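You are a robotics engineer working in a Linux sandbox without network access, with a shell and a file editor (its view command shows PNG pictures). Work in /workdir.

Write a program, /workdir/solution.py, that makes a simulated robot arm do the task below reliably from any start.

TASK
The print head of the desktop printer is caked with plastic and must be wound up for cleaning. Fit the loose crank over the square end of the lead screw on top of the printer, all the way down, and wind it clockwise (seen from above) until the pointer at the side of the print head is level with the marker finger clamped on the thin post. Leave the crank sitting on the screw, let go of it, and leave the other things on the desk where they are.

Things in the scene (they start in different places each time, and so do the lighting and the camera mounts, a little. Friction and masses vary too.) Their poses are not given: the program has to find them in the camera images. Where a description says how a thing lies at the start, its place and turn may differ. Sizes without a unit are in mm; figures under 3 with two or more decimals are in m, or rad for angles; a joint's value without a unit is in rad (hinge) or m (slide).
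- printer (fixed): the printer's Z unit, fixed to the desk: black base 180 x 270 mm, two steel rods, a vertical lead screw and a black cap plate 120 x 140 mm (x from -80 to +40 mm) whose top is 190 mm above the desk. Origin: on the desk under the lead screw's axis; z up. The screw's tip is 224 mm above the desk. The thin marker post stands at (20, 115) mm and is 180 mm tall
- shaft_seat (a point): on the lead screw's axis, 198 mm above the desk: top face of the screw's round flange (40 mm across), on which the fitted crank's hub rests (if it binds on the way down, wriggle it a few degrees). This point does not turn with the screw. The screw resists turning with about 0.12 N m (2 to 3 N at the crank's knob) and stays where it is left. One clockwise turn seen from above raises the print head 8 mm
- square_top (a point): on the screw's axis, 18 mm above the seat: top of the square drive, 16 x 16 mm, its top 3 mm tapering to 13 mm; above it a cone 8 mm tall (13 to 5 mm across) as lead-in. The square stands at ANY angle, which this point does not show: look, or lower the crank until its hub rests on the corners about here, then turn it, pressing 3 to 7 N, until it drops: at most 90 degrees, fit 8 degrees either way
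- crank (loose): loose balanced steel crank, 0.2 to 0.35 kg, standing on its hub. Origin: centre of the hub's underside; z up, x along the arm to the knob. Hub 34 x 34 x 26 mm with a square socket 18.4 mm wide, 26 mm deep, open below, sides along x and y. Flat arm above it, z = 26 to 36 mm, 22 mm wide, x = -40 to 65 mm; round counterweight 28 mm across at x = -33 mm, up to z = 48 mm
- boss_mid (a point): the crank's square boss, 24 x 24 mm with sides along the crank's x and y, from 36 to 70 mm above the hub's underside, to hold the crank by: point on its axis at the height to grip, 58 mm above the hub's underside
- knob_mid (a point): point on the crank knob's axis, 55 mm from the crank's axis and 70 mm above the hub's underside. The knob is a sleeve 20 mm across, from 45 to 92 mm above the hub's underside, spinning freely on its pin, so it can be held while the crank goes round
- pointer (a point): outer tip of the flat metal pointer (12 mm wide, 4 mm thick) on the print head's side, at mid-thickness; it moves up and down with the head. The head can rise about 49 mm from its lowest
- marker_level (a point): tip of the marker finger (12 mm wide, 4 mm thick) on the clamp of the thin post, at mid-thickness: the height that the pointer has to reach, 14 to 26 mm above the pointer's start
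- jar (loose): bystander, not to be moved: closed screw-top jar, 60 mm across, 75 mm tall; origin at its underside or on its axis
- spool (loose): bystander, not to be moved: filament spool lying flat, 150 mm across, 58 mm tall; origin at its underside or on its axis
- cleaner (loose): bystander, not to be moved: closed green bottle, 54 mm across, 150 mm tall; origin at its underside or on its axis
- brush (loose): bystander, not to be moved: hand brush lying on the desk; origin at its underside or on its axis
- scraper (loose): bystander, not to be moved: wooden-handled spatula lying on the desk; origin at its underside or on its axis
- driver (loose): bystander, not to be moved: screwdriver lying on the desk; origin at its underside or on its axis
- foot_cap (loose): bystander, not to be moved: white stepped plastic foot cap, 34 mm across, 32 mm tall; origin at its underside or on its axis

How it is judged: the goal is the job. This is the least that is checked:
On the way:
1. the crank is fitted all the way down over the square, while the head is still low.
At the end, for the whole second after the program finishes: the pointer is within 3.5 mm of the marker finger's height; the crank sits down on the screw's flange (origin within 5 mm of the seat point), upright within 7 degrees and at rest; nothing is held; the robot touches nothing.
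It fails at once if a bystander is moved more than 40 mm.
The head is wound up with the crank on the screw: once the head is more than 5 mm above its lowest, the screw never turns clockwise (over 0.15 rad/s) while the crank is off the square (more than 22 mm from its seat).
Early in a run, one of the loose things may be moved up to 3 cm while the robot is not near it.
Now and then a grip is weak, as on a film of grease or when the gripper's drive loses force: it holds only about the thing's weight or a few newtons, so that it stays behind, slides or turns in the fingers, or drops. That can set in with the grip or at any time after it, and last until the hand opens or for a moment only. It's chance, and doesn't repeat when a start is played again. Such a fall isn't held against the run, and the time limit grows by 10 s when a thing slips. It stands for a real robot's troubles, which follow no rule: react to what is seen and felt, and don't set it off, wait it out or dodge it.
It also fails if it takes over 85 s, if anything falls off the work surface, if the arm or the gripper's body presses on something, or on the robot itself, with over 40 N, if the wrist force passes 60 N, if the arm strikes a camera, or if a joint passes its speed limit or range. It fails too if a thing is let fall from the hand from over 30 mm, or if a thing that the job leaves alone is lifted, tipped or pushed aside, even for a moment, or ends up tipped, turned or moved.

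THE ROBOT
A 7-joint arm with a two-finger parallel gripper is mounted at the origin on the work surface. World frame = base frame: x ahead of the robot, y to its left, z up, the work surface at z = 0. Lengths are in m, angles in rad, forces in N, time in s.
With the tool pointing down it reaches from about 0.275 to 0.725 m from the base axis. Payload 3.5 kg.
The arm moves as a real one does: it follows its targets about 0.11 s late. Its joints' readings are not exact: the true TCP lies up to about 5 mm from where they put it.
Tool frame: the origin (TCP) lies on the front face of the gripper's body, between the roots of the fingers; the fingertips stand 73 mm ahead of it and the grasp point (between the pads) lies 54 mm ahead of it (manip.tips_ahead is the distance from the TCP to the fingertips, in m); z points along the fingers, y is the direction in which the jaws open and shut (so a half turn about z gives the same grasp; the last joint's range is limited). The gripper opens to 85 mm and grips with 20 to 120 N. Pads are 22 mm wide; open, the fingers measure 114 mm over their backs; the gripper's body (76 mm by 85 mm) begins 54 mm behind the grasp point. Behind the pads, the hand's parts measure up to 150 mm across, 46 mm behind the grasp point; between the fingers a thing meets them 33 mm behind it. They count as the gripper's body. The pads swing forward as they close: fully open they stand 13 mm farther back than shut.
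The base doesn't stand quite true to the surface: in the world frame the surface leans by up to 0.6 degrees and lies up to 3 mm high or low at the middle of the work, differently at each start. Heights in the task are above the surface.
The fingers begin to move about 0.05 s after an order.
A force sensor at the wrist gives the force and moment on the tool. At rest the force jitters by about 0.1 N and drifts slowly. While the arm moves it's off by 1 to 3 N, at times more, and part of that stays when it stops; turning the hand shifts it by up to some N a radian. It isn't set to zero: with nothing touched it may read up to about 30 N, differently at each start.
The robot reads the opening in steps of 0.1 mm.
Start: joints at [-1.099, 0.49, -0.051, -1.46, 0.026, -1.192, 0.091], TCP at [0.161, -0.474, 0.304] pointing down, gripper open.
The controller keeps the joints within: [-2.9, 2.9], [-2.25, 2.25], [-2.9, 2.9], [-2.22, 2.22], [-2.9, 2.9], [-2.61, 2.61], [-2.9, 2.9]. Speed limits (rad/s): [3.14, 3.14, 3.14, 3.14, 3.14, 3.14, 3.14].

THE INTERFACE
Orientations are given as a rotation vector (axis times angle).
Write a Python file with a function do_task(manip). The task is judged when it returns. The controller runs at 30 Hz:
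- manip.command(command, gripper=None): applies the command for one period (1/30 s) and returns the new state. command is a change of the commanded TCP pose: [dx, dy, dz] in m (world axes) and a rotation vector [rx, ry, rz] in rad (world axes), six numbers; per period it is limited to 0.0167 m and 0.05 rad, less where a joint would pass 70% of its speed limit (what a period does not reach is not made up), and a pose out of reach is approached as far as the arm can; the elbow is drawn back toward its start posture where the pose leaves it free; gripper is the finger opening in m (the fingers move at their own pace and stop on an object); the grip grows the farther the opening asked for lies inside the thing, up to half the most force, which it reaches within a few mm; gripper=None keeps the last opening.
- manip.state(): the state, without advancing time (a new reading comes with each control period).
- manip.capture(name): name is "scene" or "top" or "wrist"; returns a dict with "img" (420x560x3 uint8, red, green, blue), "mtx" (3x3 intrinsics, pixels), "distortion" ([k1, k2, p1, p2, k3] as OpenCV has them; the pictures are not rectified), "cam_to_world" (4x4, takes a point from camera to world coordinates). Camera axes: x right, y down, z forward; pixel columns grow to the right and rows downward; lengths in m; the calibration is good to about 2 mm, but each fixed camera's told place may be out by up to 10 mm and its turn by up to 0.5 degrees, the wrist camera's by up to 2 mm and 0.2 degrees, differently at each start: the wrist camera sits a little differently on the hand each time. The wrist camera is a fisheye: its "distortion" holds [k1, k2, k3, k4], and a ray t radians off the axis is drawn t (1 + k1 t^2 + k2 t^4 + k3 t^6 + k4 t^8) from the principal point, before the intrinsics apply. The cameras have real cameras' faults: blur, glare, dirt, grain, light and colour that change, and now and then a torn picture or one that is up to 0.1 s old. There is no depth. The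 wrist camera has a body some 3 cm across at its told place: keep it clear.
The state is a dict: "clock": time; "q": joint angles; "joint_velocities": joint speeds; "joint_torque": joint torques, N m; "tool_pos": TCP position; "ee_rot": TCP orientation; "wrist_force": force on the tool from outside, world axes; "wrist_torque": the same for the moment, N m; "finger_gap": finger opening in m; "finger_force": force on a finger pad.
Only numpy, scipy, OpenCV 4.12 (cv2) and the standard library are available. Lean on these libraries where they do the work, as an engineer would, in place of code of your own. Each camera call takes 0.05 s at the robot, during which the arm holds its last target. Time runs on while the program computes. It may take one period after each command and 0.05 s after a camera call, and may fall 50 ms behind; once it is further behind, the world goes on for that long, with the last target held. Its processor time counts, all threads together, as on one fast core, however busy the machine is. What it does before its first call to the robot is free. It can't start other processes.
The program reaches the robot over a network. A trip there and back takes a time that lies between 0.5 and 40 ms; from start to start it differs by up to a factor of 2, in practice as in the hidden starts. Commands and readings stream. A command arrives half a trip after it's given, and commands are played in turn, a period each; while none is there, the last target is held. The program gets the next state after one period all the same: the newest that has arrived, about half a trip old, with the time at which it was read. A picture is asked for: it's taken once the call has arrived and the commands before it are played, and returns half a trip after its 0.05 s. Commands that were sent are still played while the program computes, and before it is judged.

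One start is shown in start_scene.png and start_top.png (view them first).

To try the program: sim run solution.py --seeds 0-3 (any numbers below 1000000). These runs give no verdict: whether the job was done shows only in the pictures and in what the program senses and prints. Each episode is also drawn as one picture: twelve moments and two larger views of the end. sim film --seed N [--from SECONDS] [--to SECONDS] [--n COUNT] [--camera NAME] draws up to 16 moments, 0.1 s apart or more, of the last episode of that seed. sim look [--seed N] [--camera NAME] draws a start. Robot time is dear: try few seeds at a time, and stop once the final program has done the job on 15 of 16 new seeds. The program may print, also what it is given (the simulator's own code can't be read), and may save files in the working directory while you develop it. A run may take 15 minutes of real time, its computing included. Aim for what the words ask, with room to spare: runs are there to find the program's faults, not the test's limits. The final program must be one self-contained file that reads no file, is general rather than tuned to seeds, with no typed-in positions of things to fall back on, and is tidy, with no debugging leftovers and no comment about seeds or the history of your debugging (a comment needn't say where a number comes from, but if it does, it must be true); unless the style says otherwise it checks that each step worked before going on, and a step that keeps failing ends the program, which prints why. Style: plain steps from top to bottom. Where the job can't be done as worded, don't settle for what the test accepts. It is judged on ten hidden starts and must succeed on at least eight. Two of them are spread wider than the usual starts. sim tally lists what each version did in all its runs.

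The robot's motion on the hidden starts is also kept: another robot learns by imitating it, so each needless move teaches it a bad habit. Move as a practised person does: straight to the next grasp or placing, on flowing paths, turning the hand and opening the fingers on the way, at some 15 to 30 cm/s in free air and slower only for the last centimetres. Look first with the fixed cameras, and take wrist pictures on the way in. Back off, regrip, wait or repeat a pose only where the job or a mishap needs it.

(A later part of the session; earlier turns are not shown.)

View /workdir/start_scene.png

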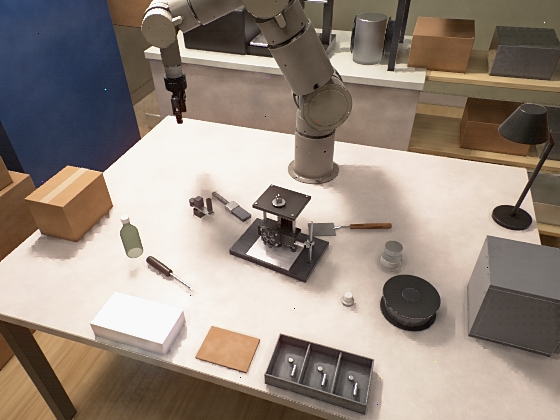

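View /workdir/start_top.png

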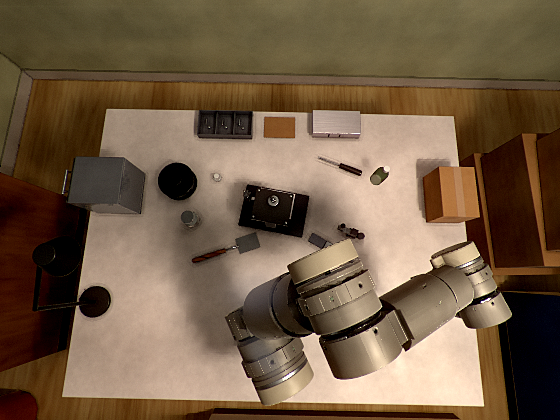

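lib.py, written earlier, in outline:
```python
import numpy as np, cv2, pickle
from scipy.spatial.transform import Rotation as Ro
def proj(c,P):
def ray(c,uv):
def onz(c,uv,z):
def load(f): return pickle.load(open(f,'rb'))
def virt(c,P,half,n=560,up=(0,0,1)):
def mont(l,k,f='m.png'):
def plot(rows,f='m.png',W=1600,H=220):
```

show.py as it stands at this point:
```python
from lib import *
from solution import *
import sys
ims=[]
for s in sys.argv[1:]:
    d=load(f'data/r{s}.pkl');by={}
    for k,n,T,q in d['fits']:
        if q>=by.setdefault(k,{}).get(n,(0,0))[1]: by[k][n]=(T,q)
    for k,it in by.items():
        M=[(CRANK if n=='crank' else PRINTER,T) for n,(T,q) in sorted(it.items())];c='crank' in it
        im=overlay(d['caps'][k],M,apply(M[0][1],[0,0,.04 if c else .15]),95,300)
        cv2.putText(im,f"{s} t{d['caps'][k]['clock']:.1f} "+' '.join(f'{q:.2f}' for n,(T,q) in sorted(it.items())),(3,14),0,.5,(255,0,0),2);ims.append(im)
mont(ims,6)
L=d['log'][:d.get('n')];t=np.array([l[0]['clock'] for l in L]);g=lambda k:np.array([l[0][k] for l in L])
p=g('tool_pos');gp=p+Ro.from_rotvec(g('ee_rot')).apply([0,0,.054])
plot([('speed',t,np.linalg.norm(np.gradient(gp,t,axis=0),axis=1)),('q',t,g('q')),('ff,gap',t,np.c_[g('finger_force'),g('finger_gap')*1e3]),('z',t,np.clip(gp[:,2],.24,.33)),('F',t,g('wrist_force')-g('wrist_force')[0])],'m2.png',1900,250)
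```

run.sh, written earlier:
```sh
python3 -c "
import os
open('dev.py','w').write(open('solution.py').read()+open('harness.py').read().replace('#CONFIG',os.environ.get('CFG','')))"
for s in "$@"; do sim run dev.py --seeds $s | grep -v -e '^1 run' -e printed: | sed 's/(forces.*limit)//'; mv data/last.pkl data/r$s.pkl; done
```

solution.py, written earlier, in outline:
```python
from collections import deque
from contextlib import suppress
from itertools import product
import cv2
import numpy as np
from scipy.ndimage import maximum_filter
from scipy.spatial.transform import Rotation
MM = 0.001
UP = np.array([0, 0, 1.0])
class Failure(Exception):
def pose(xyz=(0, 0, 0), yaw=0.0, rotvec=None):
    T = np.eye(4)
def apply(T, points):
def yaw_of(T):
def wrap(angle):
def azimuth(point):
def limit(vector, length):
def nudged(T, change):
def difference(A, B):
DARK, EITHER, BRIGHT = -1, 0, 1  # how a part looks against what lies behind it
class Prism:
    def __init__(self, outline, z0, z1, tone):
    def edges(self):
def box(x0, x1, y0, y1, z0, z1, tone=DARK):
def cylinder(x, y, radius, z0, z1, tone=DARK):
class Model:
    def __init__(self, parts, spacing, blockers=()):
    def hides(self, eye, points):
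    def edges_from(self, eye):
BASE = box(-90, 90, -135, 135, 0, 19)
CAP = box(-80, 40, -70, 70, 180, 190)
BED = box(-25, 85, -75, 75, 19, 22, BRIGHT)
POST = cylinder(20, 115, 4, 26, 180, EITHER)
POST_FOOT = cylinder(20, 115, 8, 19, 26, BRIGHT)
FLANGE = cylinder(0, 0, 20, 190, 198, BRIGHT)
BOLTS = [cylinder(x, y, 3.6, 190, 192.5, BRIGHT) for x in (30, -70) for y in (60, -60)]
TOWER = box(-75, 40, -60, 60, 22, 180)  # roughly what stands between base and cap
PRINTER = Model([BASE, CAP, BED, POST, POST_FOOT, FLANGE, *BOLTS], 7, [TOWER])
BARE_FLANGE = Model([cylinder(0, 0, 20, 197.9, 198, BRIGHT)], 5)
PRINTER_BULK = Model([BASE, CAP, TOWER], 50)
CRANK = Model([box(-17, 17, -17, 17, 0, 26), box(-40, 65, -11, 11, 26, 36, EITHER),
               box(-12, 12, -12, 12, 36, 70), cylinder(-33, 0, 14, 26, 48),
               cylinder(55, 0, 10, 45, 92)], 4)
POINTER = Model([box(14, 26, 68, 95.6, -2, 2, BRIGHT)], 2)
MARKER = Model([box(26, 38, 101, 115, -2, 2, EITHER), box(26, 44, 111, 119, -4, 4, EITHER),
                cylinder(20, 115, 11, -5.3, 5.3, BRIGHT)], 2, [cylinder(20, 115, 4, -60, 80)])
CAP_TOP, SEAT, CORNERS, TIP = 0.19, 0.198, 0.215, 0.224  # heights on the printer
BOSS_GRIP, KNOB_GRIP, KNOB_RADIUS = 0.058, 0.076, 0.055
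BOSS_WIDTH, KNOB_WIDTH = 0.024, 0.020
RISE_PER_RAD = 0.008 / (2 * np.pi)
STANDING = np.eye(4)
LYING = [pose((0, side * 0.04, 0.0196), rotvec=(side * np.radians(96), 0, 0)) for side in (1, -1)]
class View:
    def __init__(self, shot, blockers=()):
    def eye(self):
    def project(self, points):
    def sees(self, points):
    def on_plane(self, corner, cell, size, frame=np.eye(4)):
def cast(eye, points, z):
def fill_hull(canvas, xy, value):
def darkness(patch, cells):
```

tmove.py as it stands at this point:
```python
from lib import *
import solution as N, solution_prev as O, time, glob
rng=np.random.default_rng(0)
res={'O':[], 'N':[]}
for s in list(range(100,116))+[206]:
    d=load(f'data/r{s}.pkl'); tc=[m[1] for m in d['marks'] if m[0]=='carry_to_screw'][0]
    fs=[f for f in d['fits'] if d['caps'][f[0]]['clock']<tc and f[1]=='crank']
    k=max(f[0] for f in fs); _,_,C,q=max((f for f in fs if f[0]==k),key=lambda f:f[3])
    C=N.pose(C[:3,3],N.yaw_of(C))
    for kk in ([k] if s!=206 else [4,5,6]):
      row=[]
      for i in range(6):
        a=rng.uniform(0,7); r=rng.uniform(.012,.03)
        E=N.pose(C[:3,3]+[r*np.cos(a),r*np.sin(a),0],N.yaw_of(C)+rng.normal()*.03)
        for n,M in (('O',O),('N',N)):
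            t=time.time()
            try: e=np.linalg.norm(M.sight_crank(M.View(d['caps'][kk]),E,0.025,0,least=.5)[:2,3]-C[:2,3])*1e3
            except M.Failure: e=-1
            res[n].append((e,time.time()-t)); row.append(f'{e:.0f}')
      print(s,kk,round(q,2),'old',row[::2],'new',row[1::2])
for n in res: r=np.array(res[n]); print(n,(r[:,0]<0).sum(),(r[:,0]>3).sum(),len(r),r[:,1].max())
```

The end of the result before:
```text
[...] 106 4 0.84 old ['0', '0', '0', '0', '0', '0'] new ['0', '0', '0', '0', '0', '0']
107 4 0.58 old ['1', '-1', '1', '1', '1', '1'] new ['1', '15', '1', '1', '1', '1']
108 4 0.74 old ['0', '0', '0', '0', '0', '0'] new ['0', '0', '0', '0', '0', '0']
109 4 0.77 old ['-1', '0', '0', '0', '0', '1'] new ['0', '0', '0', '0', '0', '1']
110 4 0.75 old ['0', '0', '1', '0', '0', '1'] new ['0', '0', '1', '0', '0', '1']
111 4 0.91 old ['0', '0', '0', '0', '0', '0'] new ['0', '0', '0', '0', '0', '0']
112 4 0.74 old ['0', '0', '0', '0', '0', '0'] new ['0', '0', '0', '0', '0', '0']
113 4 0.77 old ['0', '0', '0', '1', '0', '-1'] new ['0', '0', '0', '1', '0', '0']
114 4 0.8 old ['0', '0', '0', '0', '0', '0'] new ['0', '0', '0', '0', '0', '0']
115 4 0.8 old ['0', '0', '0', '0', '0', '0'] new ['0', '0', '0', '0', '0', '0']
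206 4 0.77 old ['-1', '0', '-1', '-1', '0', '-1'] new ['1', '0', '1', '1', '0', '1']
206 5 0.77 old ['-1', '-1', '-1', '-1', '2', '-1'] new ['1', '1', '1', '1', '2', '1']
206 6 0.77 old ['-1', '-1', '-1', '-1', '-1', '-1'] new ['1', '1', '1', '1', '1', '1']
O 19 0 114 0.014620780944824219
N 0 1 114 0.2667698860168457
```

```bash
cd /workdir && cat > t107.py <<'E'
from lib import *
import solution as N
d=load('data/r107.pkl');k=4
_,_,C,q=max((f for f in d['fits'] if f[0]==k),key=lambda f:f[3]);C=N.pose(C[:3,3],N.yaw_of(C));v=N.View(d['caps'][k])
rng=np.random.default_rng(1);ims=[overlay(d['caps'][k],[(N.CRANK,C)],N.apply(C,[0,0,.04]),95,300)]
for i in range(40):
    a=rng.uniform(0,7); r=rng.uniform(.012,.03)
    E=N.pose(C[:3,3]+[r*np.cos(a),r*np.sin(a),0],N.yaw_of(C)+rng.normal()*.03)
    try:T=N.sight_crank(v,E,.025,0,least=.5)
    except N.Failure: print('fail');continue
    e=(np.linalg.inv(C)@T)[:3,3]*1e3
    if np.linalg.norm(e[:2])>3: print(e,N.fit_edges(v,N.CRANK,T,N.ON_DESK,(2,))[1]); ims.append(overlay(d['caps'][k],[(N.CRANK,T)],N.apply(C,[0,0,.04]),95,300))
mont(ims[:4],4)
E
python3 t107.py
```

View /workdir/m.png

```text
fail
[-15.0656  -0.4994  -0.4598] 0.5699481865284974
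fail
fail
```

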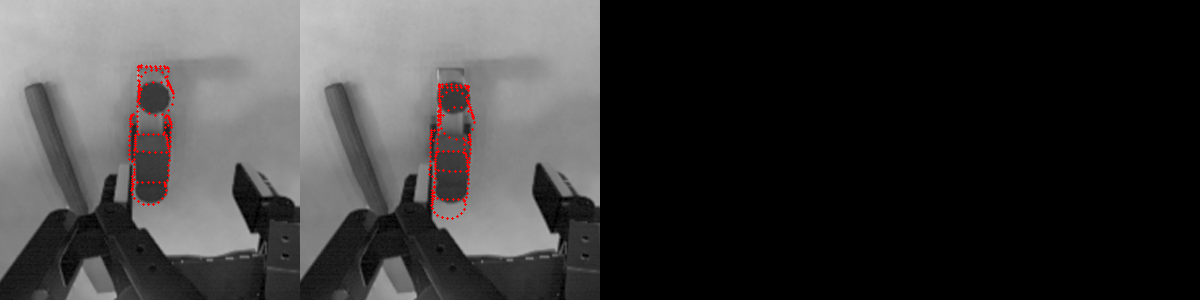

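```bash
cd /workdir && python3 - <<'E'
s=open('tmove.py').read()
s=s.replace("M.View(d['caps'][kk])","M.View(d['caps'][kk],[(M.hand_shape(.056),d['caps'][kk]['cam_to_world']@np.linalg.inv(mount))])")
s=s.replace("    C=N.pose(C[:3,3]","    s0=d['log'][0][0];mount=np.linalg.inv(N.pose(s0['tool_pos'],rotvec=s0['ee_rot'])@N.pose([0,0,.054]))@d['caps'][0]['cam_to_world']\n    C=N.pose(C[:3,3]").replace('range(6)','range(20)').replace("      print(s,kk","      if s in(107,206):print(s,kk")
open('tmove.py','w').write(s)
E
python3 tmove.py
```

```text
107 4 0.58 old ['1', '1', '1', '0', '0', '1', '0', '1', '1', '1', '1', '1', '1', '0', '1', '1', '1', '1', '1', '1'] new ['1', '1', '1', '0', '0', '1', '0', '1', '1', '1', '1', '1', '1', '0', '1', '1', '1', '1', '1', '1']
206 4 0.77 old ['1', '-1', '-1', '0', '-1', '-1', '-1', '-1', '-1', '0', '-1', '-1', '-1', '0', '-1', '-1', '0', '-1', '-1', '0'] new ['1', '1', '1', '0', '1', '1', '1', '1', '1', '0', '1', '1', '1', '0', '1', '1', '0', '1', '1', '0']
206 5 0.77 old ['-1', '-1', '-1', '-1', '-1', '-1', '-1', '-1', '-1', '-1', '-1', '-1', '-1', '18', '-1', '-1', '-1', '0', '18', '-1'] new ['1', '1', '1', '1', '1', '1', '1', '1', '1', '1', '1', '1', '1', '1', '1', '1', '1', '0', '1', '1']
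206 6 0.77 old ['0', '-1', '1', '-1', '-1', '1', '-1', '1', '-1', '1', '-1', '-1', '-1', '18', '11', '-1', '-1', '1', '-1', '-1'] new ['0', '1', '1', '1', '1', '1', '1', '1', '1', '1', '0', '1', '1', '18', '1', '1', '1', '1', '1', '1']
O 53 4 380 0.01774764060974121
N 0 1 380 0.33371496200561523
```

```bash
cd /workdir && md5sum solution.py && awk 'length>120' solution.py | wc -l && sim run solution.py --seeds 206 | grep -v printed: && sim run solution.py --seeds 300-307 | grep -v -e printed: | sed 's/(forces.*limit)//'
```

```text
947c8cf63dc9cc38513ffbed6aa226ca  solution.py
0
seed 206: ran (24.31 s, 0.62 s of it while the program computed)
  peaks (forces smoothed over 0.04 s; joint_speed as a share of its limit): {'wrist_N': 13.84, 'joint_speed': 0.38}
    done: the head is wound up by 23.3 mm
seed 206 drawn, picture: /workdir/pics/film_79_206.png
1 run
seed 300: ran (52.65 s, 0.49 s of it while the program computed)
  peaks : {'wrist_N': 24.47, 'joint_speed': 0.61}
    the crank does not go down over the square
    the crank does not go down over the square
    done: the head is wound up by 17.5 mm
seed 301: ran (22.22 s, 0.37 s of it while the program computed)
  peaks : {'wrist_N': 19.31, 'joint_speed': 0.54}
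    done: the head is wound up by 17.8 mm
seed 302: ran (41.96 s, 9.9 s of it while the program computed)
  peaks : {'wrist_N': 10.31, 'joint_speed': 0.46}
    the wrist camera does not see the printer where expected; looking again
    the wrist camera does not see the printer where expected; looking again
    the wrist camera does not see the printer where expected; looking again
    the wrist camera does not see the printer where expected
    the crank is not found by the fixed cameras
    the crank is not found by the fixed cameras
    the crank is not found by the fixed cameras
    the wrist camera does not see the crank where expected; looking again
    the wrist camera does not see the crank where expected; looking again
    the wrist camera does not see the crank where expected
    the wrist camera does not see the crank where expected; looking again
    the wrist camera does not see the crank where expected; looking again
    the wrist camera does not see the crank where expected
    the wrist camera does not see the crank where expected; looking again
    the wrist camera does not see the crank where expected; looking again
    the wrist camera does not see the crank where expected
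    the wrist camera does not see the crank where expected; looking again
    the wrist camera does not see the crank where expected; looking again
    the wrist camera does not see the crank where expected
    the wrist camera does not see the crank where expected; looking again
    the wrist camera does not see the crank where expected; looking again
    the wrist camera does not see the crank where expected
    stopped: fitting the crank keeps failing
seed 303: ran (22.22 s, 0.38 s of it while the program computed)
  peaks : {'wrist_N': 14.27, 'joint_speed': 0.34}
    done: the head is wound up by 20.8 mm
seed 304: ran (23.04 s, 0.38 s of it while the program computed)
  peaks : {'wrist_N': 10.02, 'joint_speed': 0.52}
    done: the head is wound up by 17.8 mm
seed 305: ran (25.92 s, 1.8 s of it while the program computed)
  peaks : {'wrist_N': 15.94, 'joint_speed': 0.48}
    the wrist camera does not see the crank where expected; looking again
    the crank is not down on the flange
    the crank is not seen on top of the printer; looking again
    the crank is not seen on top of the printer; looking again
    the crank is not seen on top of the printer
    done: the head is wound up by 26.3 mm
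seed 306: ran (24.53 s, 0.67 s of it while the program computed)
  peaks : {'wrist_N': 14.14, 'joint_speed': 0.53}
    the crank is not seen on the screw; looking again
    the crank is not seen on the screw; looking again
    the crank is not seen on the screw
    done: the head is wound up by 25.8 mm
seed 307: ran (23.83 s, 0.58 s of it while the program computed)
  peaks : {'wrist_N': 18.2, 'joint_speed': 0.46}
    done: the head is wound up by 22.0 mm
seed 300 drawn, picture: /workdir/pics/film_87_300.png
seed 301 drawn, picture: /workdir/pics/film_87_301.png
seed 302 drawn, picture: /workdir/pics/film_87_302.png
seed 303 drawn, picture: /workdir/pics/film_87_303.png
seed 304 drawn, picture: /workdir/pics/film_87_304.png
seed 305 drawn, picture: /workdir/pics/film_87_305.png
seed 306 drawn, picture: /workdir/pics/film_87_306.png
seed 307 drawn, picture: /workdir/pics/film_87_307.png
8 run
```

View /workdir/pics/film_87_302.png

View /workdir/pics/film_87_300.png

```bash
cd /workdir && bash run.sh 302 300 305 306
```

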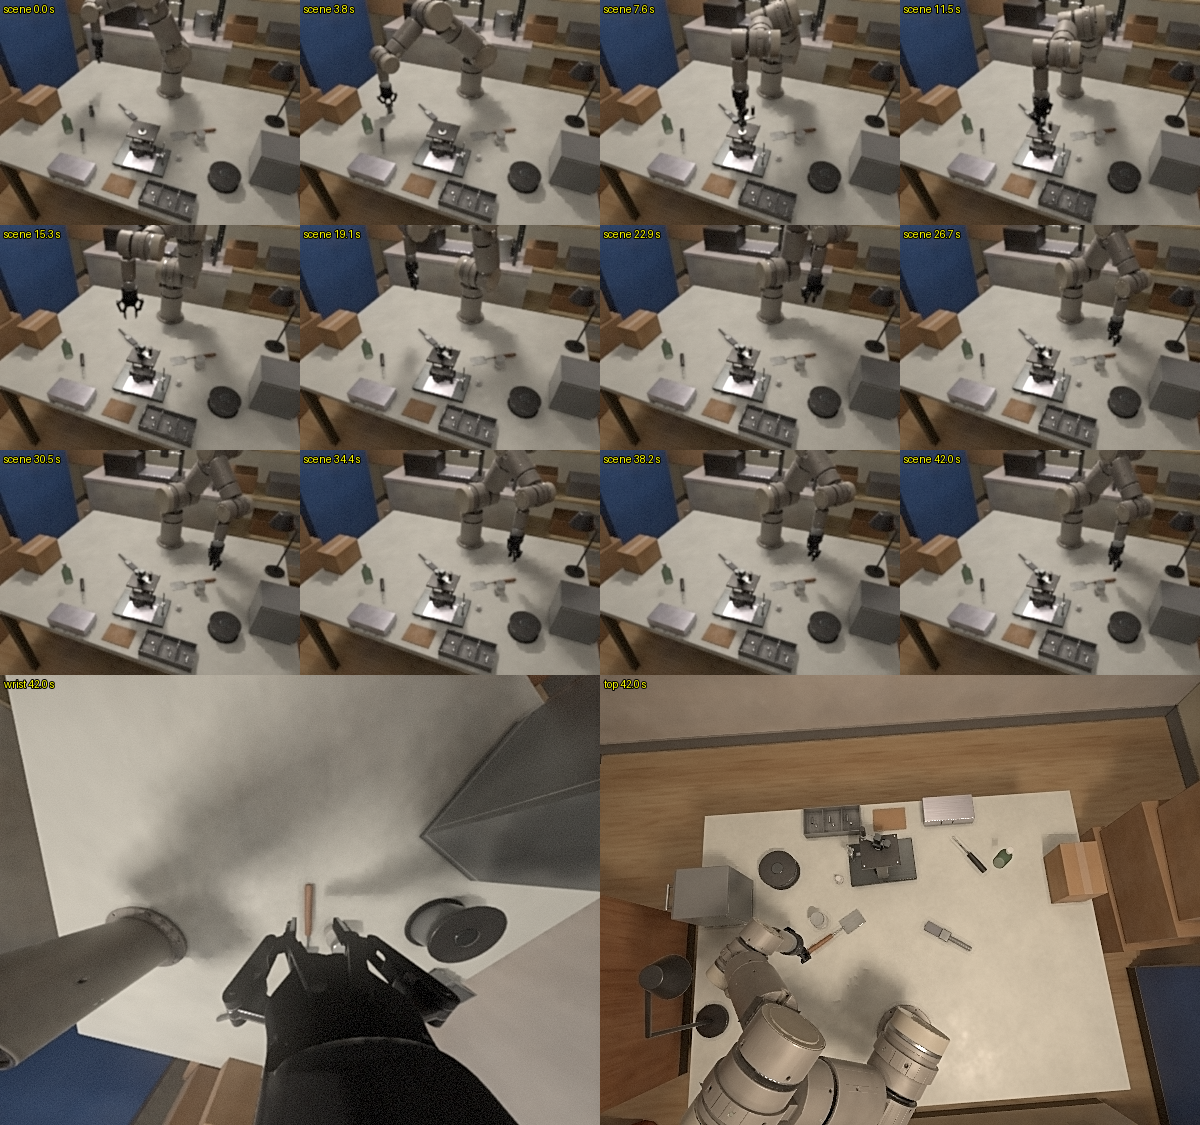

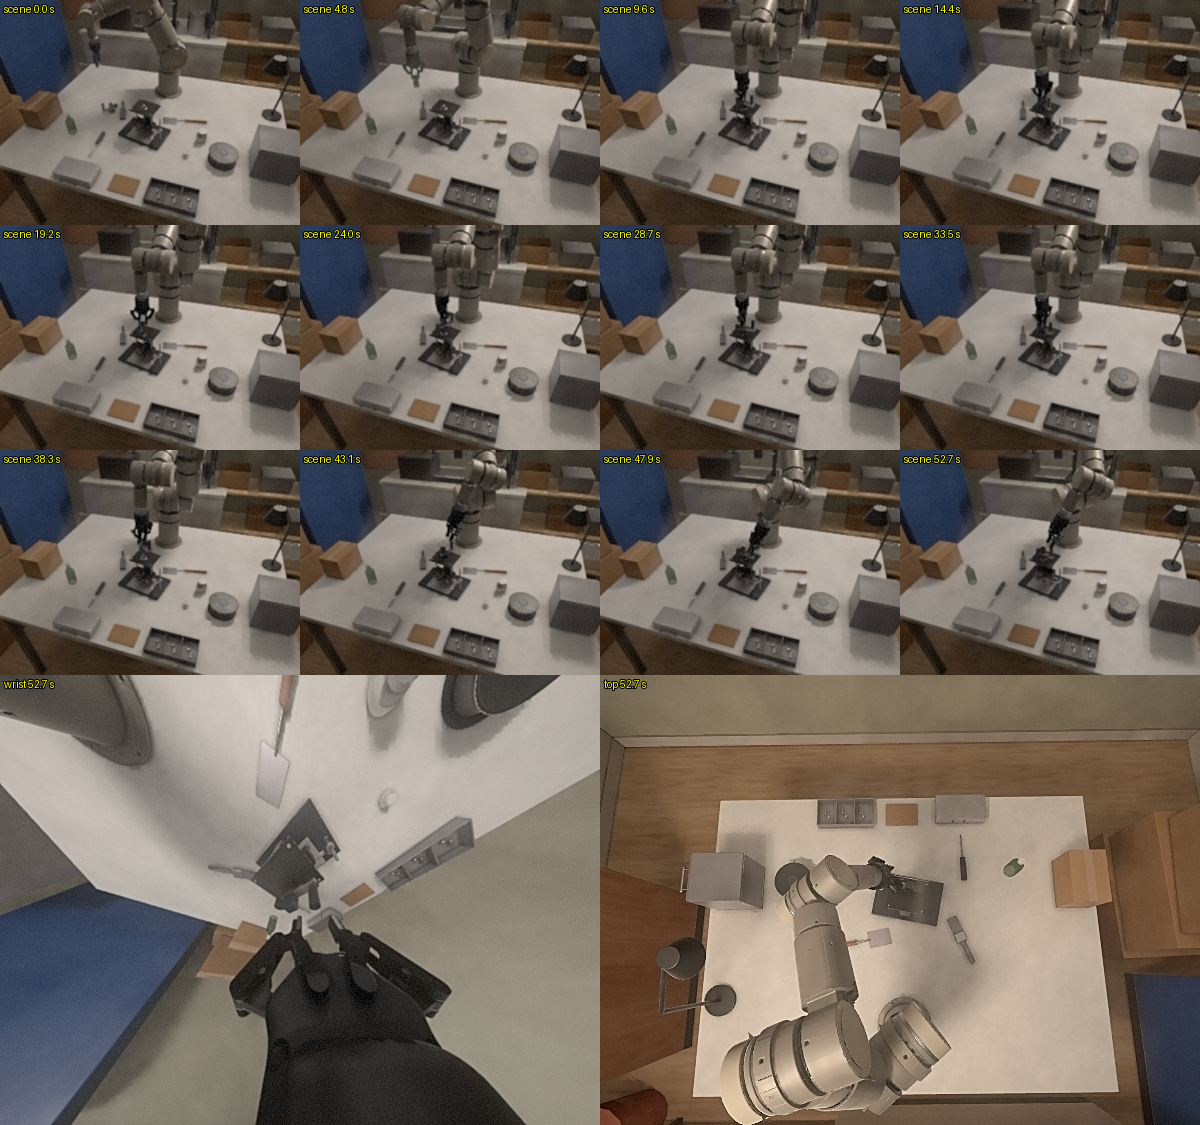

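```text
seed 302: ran (39.1 s, 8.8 s of it while the program computed)
  peaks : {'wrist_N': 10.72, 'joint_speed': 0.46}
    the wrist camera does not see the printer where expected; looking again
    the wrist camera does not see the printer where expected; looking again
    the wrist camera does not see the printer where expected
    the wrist camera does not see the printer where expected; looking again
    the wrist camera does not see the printer where expected; looking again
    the wrist camera does not see the printer where expected
    the wrist camera does not see the printer where expected; looking again
    the wrist camera does not see the printer where expected; looking again
    the wrist camera does not see the printer where expected; looking again
    the wrist camera does not see the printer where expected
    the crank is not found by the fixed cameras
    the crank is not found by the fixed cameras
    the crank is not found by the fixed cameras
    the wrist camera does not see the crank where expected; looking again
    the wrist camera does not see the crank where expected; looking again
    the wrist camera does not see the crank where expected
    the wrist camera does not see the crank where expected; looking again
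    the wrist camera does not see the crank where expected; looking again
    the wrist camera does not see the crank where expected
    the wrist camera does not see the crank where expected; looking again
    the wrist camera does not see the crank where expected; looking again
    the wrist camera does not see the crank where expected
    stopped: fitting the crank keeps failing
    survey@0.0 fit_crank@0.0 pick_from@0.0 carry_to_@3.8 carry_to_@7.2 carry_to_@9.6 work_onto@11.4 let_go_an@15.1 find_lost@16.4 survey@20.0 pick_from@26.8 find_lost@30.1 pick_from@31.3 find_lost@33.7 pick_from@34.9 end@37.3
    shares c0.64 c0.73 c0.62 p0.40 c0.68 p0.40 c0.70 p0.40 c0.52 p0.57 c0.59 p0.42 c0.58 p0.41 c0.63 p0.39 c0.57 p0.44 c0.61 p0.41 c0.76 p0.43 p0.34 p0.37 p0.35 p0.59 c0.34 c0.43 c0.60 c0.58 c0.35 c0.45 c0.38 c0.48 c0.50 c0.45 c0.38 c0.35 c0.44 c0.47 c0.43 c0.42 c0.45 gaps None bare [0.21]
    printer [0.6818 0.0475 0.0012] -3.11 felt [  3.2218   3.1749 200.0832] held [1.     0.0016 0.0047 0.0016 0.0008 0.0579]
seed 302 drawn, picture: /workdir/pics/film_88_302.png
seed 300: ran (26.98 s, 0.64 s of it while the program computed)
  peaks : {'wrist_N': 12.53, 'joint_speed': 0.45}
    done: the head is wound up by 20.3 mm
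    survey@0.0 fit_crank@0.0 pick_from@0.0 carry_to_@3.3 work_onto@6.8 let_go_an@10.5 wind_up@11.1 let_go_an@20.5 end@21.0
    shares c0.47 c0.70 c0.68 p0.71 c0.70 p0.76 p0.72 c0.64 p0.68 p0.64 p0.66 p0.62 p0.69 c0.42 gaps [20.0, 20.5, 20.3, 20.3] bare [0.31, 0.11]
    printer [ 0.5    -0.0155  0.0003] -0.21 felt [  0.4701  -3.5134 197.6509] held [ 0.9999 -0.0031  0.0102 -0.0027  0.0017  0.0667]
    CLOSE-UP pointer 99.5 marker 99.0 error +0.5
seed 300 drawn, picture: /workdir/pics/film_89_300.png
seed 305: ran (29.0 s, 1.82 s of it while the program computed)
  peaks : {'wrist_N': 17.67, 'joint_speed': 0.47}
    the wrist camera does not see the crank where expected; looking again
    done: the head is wound up by 26.5 mm
    survey@0.0 fit_crank@0.0 pick_from@0.0 carry_to_@5.3 work_onto@8.9 let_go_an@11.2 wind_up@11.8 let_go_an@22.5 end@23.1
    shares c0.40 c0.60 c0.52 c0.42 p0.71 c0.38 p0.71 p0.67 c0.39 p0.61 p0.67 p0.63 p0.65 p0.53 c0.47 gaps [27.0, 26.8, 26.8, 26.5] bare [0.31, 0.16]
    printer [ 0.5752 -0.0092 -0.003 ] 0.03 felt [  1.2389  -0.7292 201.9424] held [-1.      0.0013 -0.0005  0.0014  0.001   0.0632]
    CLOSE-UP pointer 104.5 marker 103.5 error +1.0
seed 305 drawn, picture: /workdir/pics/film_90_305.png
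seed 306: ran (29.37 s, 0.99 s of it while the program computed)
  peaks : {'wrist_N': 13.8, 'joint_speed': 0.53}
    the crank is not seen on the screw; looking again
    the crank is not seen on the screw; looking again
    the crank is not seen on the screw
    done: the head is wound up by 26.0 mm
    survey@0.0 fit_crank@0.0 pick_from@0.0 carry_to_@3.9 work_onto@8.0 let_go_an@10.3 find_lost@11.6 wind_up@12.2 let_go_an@22.9 end@23.5
    shares c0.48 c0.74 c0.29 p0.64 c0.27 p0.77 p0.65 c0.13 p0.69 c0.23 p0.71 c0.28 p0.68 c0.32 p0.61 p0.62 p0.61 p0.61 p0.56 c0.47 gaps [25.8, 26.0, 26.0, 26.0] bare [0.19, 0.19, 0.19, 0.19, 0.32]
    printer [0.601  0.0539 0.0028] 0.28 felt [ -0.4255  -1.5499 198.1238] held [-1.     -0.     -0.     -0.0033 -0.      0.0598]
    CLOSE-UP pointer 104.8 marker 104.5 error +0.2
seed 306 drawn, picture: /workdir/pics/film_91_306.png
```

```bash
cd /workdir && cat > t302.py <<'E'
from lib import *
from solution import *
import glob,time
for f in sorted(glob.glob('data/r*.pkl')):
    d=load(f)
    if 'caps' not in d or d['caps'][1].get('name')!='top': continue
    views=[View(c) for c in d['caps'][1:3]]
    matches = [match_outline(views, PRINTER_BULK, spot, 0.09, 0.009, ALL_ROUND, slack=3) for spot in dark_spots(views, 0.03, 0.23, 0.42, 2)]
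    rough,sc = max(matches, key=lambda match: match[1])
    out=[]
    for fl in (0,np.pi):
        yaws = yaw_of(rough)+fl + np.radians([-8, -4, 0, 4, 8])
        ms=[match_outline([view], PRINTER_BULK, rough[:3, 3], 0.036, 0.004, yaws) for view in views]
        fits = [fit_edges(view, PRINTER, m[0], ON_DESK, (3, 2)) for view,m in zip(views,ms)]
        out.append(f'yaw {yaw_of(fits[0][0]):+.2f} sc {ms[0][1]:.2f} {ms[1][1]:.2f} sh {fits[0][1]:.2f} {fits[1][1]:.2f} d {np.linalg.norm(fits[0][0][:3,3]-fits[1][0][:3,3])*1e3:3.0f}')
    print(f[5:],rough[:2,3],*out,sep=' | ')
E
python3 t302.py; python3 show.py 306 305
```

View /workdir/m.png

```text
r0.pkl | [ 0.506 -0.045] | yaw -0.39 sc 0.64 0.67 sh 0.92 0.96 d  24 | yaw +2.72 sc 0.60 0.56 sh 0.43 0.73 d  21
r1.pkl | [ 0.591 -0.08 ] | yaw +0.20 sc 0.82 0.72 sh 0.96 0.92 d  18 | yaw -2.94 sc 0.71 0.65 sh 0.58 0.59 d  19
r10.pkl | [ 0.626 -0.104] | yaw -0.28 sc 0.82 0.66 sh 0.87 0.90 d  10 | yaw +2.86 sc 0.74 0.56 sh 0.57 0.66 d   9
r100.pkl | [0.518 0.015] | yaw -0.37 sc 0.72 0.62 sh 0.95 0.91 d  17 | yaw +2.77 sc 0.70 0.49 sh 0.73 0.72 d  17
r101.pkl | [0.604 0.047] | yaw +0.08 sc 0.53 0.58 sh 0.85 0.92 d   3 | yaw -3.06 sc 0.47 0.54 sh 0.52 0.54 d  35
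r102.pkl | [0.509 0.031] | yaw -0.16 sc 0.62 0.71 sh 0.94 0.87 d  27 | yaw +2.98 sc 0.55 0.56 sh 0.56 0.45 d  12
r103.pkl | [0.566 0.085] | yaw +0.29 sc 0.73 0.61 sh 0.91 0.91 d  27 | yaw -2.85 sc 0.65 0.50 sh 0.51 0.51 d  27
r104.pkl | [ 0.58  -0.015] | yaw -0.30 sc 0.73 0.63 sh 0.83 0.90 d   8 | yaw +2.85 sc 0.63 0.54 sh 0.55 0.59 d  28
r105.pkl | [ 0.663 -0.06 ] | yaw -0.00 sc 0.72 0.84 sh 0.92 0.87 d  32 | yaw -3.02 sc 0.58 0.75 sh 0.34 0.58 d  18
r106.pkl | [0.559 0.024] | yaw -0.03 sc 0.75 0.73 sh 0.94 0.88 d   9 | yaw +3.11 sc 0.65 0.60 sh 0.59 0.61 d   9
r107.pkl | [0.59 0.  ] | yaw +0.19 sc 0.59 0.50 sh 0.88 0.93 d   7 | yaw -2.95 sc 0.55 0.50 sh 0.50 0.53 d  32
r108.pkl | [ 0.579 -0.085] | yaw -0.12 sc 0.63 0.75 sh 0.92 0.89 d  21 | yaw +3.02 sc 0.60 0.59 sh 0.37 0.61 d   5
r109.pkl | [0.625 0.109] | yaw -0.13 sc 0.42 0.55 sh 0.94 0.83 d  27 | yaw +2.86 sc 0.39 0.52 sh 0.51 0.54 d  23
r11.pkl | [ 0.44 -0.11] | yaw -0.37 sc 0.59 0.43 sh 0.86 0.92 d  13 | yaw +2.77 sc 0.52 0.44 sh 0.51 0.59 d  37
r110.pkl | [0.638 0.119] | yaw +0.00 sc 0.78 0.76 sh 0.84 0.77 d  18 | yaw -3.13 sc 0.59 0.64 sh 0.38 0.41 d  12
r111.pkl | [ 0.536 -0.146] | yaw +0.12 sc 0.54 0.51 sh 0.90 0.83 d  16 | yaw -3.02 sc 0.51 0.44 sh 0.58 0.54 d  43
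r112.pkl | [0.53  0.016] | yaw -0.38 sc 0.60 0.76 sh 0.95 0.89 d  23 | yaw +2.83 sc 0.56 0.62 sh 0.53 0.64 d  23
r113.pkl | [0.455 0.011] | yaw +0.08 sc 0.45 0.37 sh 0.94 0.94 d  24 | yaw -3.06 sc 0.45 0.27 sh 0.55 0.58 d  21
r114.pkl | [ 0.536 -0.114] | yaw +0.16 sc 0.63 0.77 sh 0.91 0.89 d  17 | yaw -2.98 sc 0.57 0.65 sh 0.44 0.58 d  22
r115.pkl | [ 0.484 -0.094] | yaw +0.26 sc 0.62 0.78 sh 0.90 0.94 d  19 | yaw -2.88 sc 0.59 0.65 sh 0.68 0.57 d  44
r12.pkl | [ 0.515 -0.005] | yaw -0.26 sc 0.71 0.70 sh 0.96 0.85 d  12 | yaw +2.88 sc 0.63 0.55 sh 0.60 0.51 d   6
r13.pkl | [0.556 0.046] | yaw -0.19 sc 0.74 0.78 sh 0.96 0.89 d  24 | yaw +2.95 sc 0.64 0.65 sh 0.78 0.57 d  24
r14.pkl | [0.617 0.111] | yaw +0.29 sc 0.59 0.70 sh 0.85 0.95 d   9 | yaw -2.85 sc 0.52 0.58 sh 0.48 0.68 d   8
r15.pkl | [ 0.52  -0.004] | yaw -0.36 sc 0.68 0.73 sh 0.94 0.88 d  16 | yaw +2.78 sc 0.61 0.57 sh 0.54 0.49 d  15
r2.pkl | [ 0.55  -0.089] | yaw -0.33 sc 0.73 0.73 sh 0.91 0.84 d  25 | yaw +2.81 sc 0.63 0.56 sh 0.61 0.50 d  13
r206.pkl | [ 0.615 -0.008] | yaw -0.14 sc 0.51 0.40 sh 0.90 0.89 d  10 | yaw +3.00 sc 0.47 0.49 sh 0.55 0.54 d  38
r3.pkl | [ 0.599 -0.085] | yaw +0.07 sc 0.64 0.77 sh 0.87 0.86 d  11 | yaw -3.08 sc 0.56 0.68 sh 0.54 0.47 d  10
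r300.pkl | [ 0.497 -0.024] | yaw -0.20 sc 0.73 0.63 sh 0.93 0.92 d  10 | yaw +2.94 sc 0.69 0.55 sh 0.58 0.66 d   9
r302.pkl | [0.628 0.049] | yaw -3.09 sc 0.41 0.38 sh 0.65 0.20 d  44 | yaw +0.05 sc 0.37 0.33 sh 0.66 0.16 d  65
r305.pkl | [ 0.571 -0.006] | yaw +0.04 sc 0.65 0.73 sh 0.92 0.89 d  11 | yaw -3.10 sc 0.58 0.60 sh 0.58 0.53 d   8
r306.pkl | [0.604 0.04 ] | yaw +0.29 sc 0.77 0.73 sh 0.94 0.92 d  21 | yaw -2.85 sc 0.66 0.57 sh 0.63 0.58 d  19
r4.pkl | [0.5 0.1] | yaw -0.34 sc 0.47 0.31 sh 0.90 0.89 d  14 | yaw +2.80 sc 0.47 0.31 sh 0.61 0.51 d  12
r5.pkl | [0.585 0.134] | yaw -0.18 sc 0.72 0.74 sh 0.96 0.89 d   9 | yaw +2.97 sc 0.62 0.58 sh 0.54 0.65 d   8
r6.pkl | [0.63  0.044] | yaw -0.10 sc 0.62 0.49 sh 0.95 0.96 d   6 | yaw +3.05 sc 0.56 0.45 sh 0.73 0.64 d   5
r7.pkl | [ 0.604 -0.059] | yaw -0.22 sc 0.70 0.79 sh 0.90 0.91 d  18 | yaw +2.94 sc 0.64 0.64 sh 0.47 0.63 d  18
r8.pkl | [0.571 0.031] | yaw -0.16 sc 0.79 0.61 sh 0.93 0.92 d   9 | yaw +2.99 sc 0.69 0.55 sh 0.63 0.62 d  32
r9.pkl | [0.68  0.015] | yaw +0.22 sc 0.82 0.83 sh 0.92 0.92 d  20 | yaw -2.92 sc 0.69 0.69 sh 0.81 0.58 d  21
```

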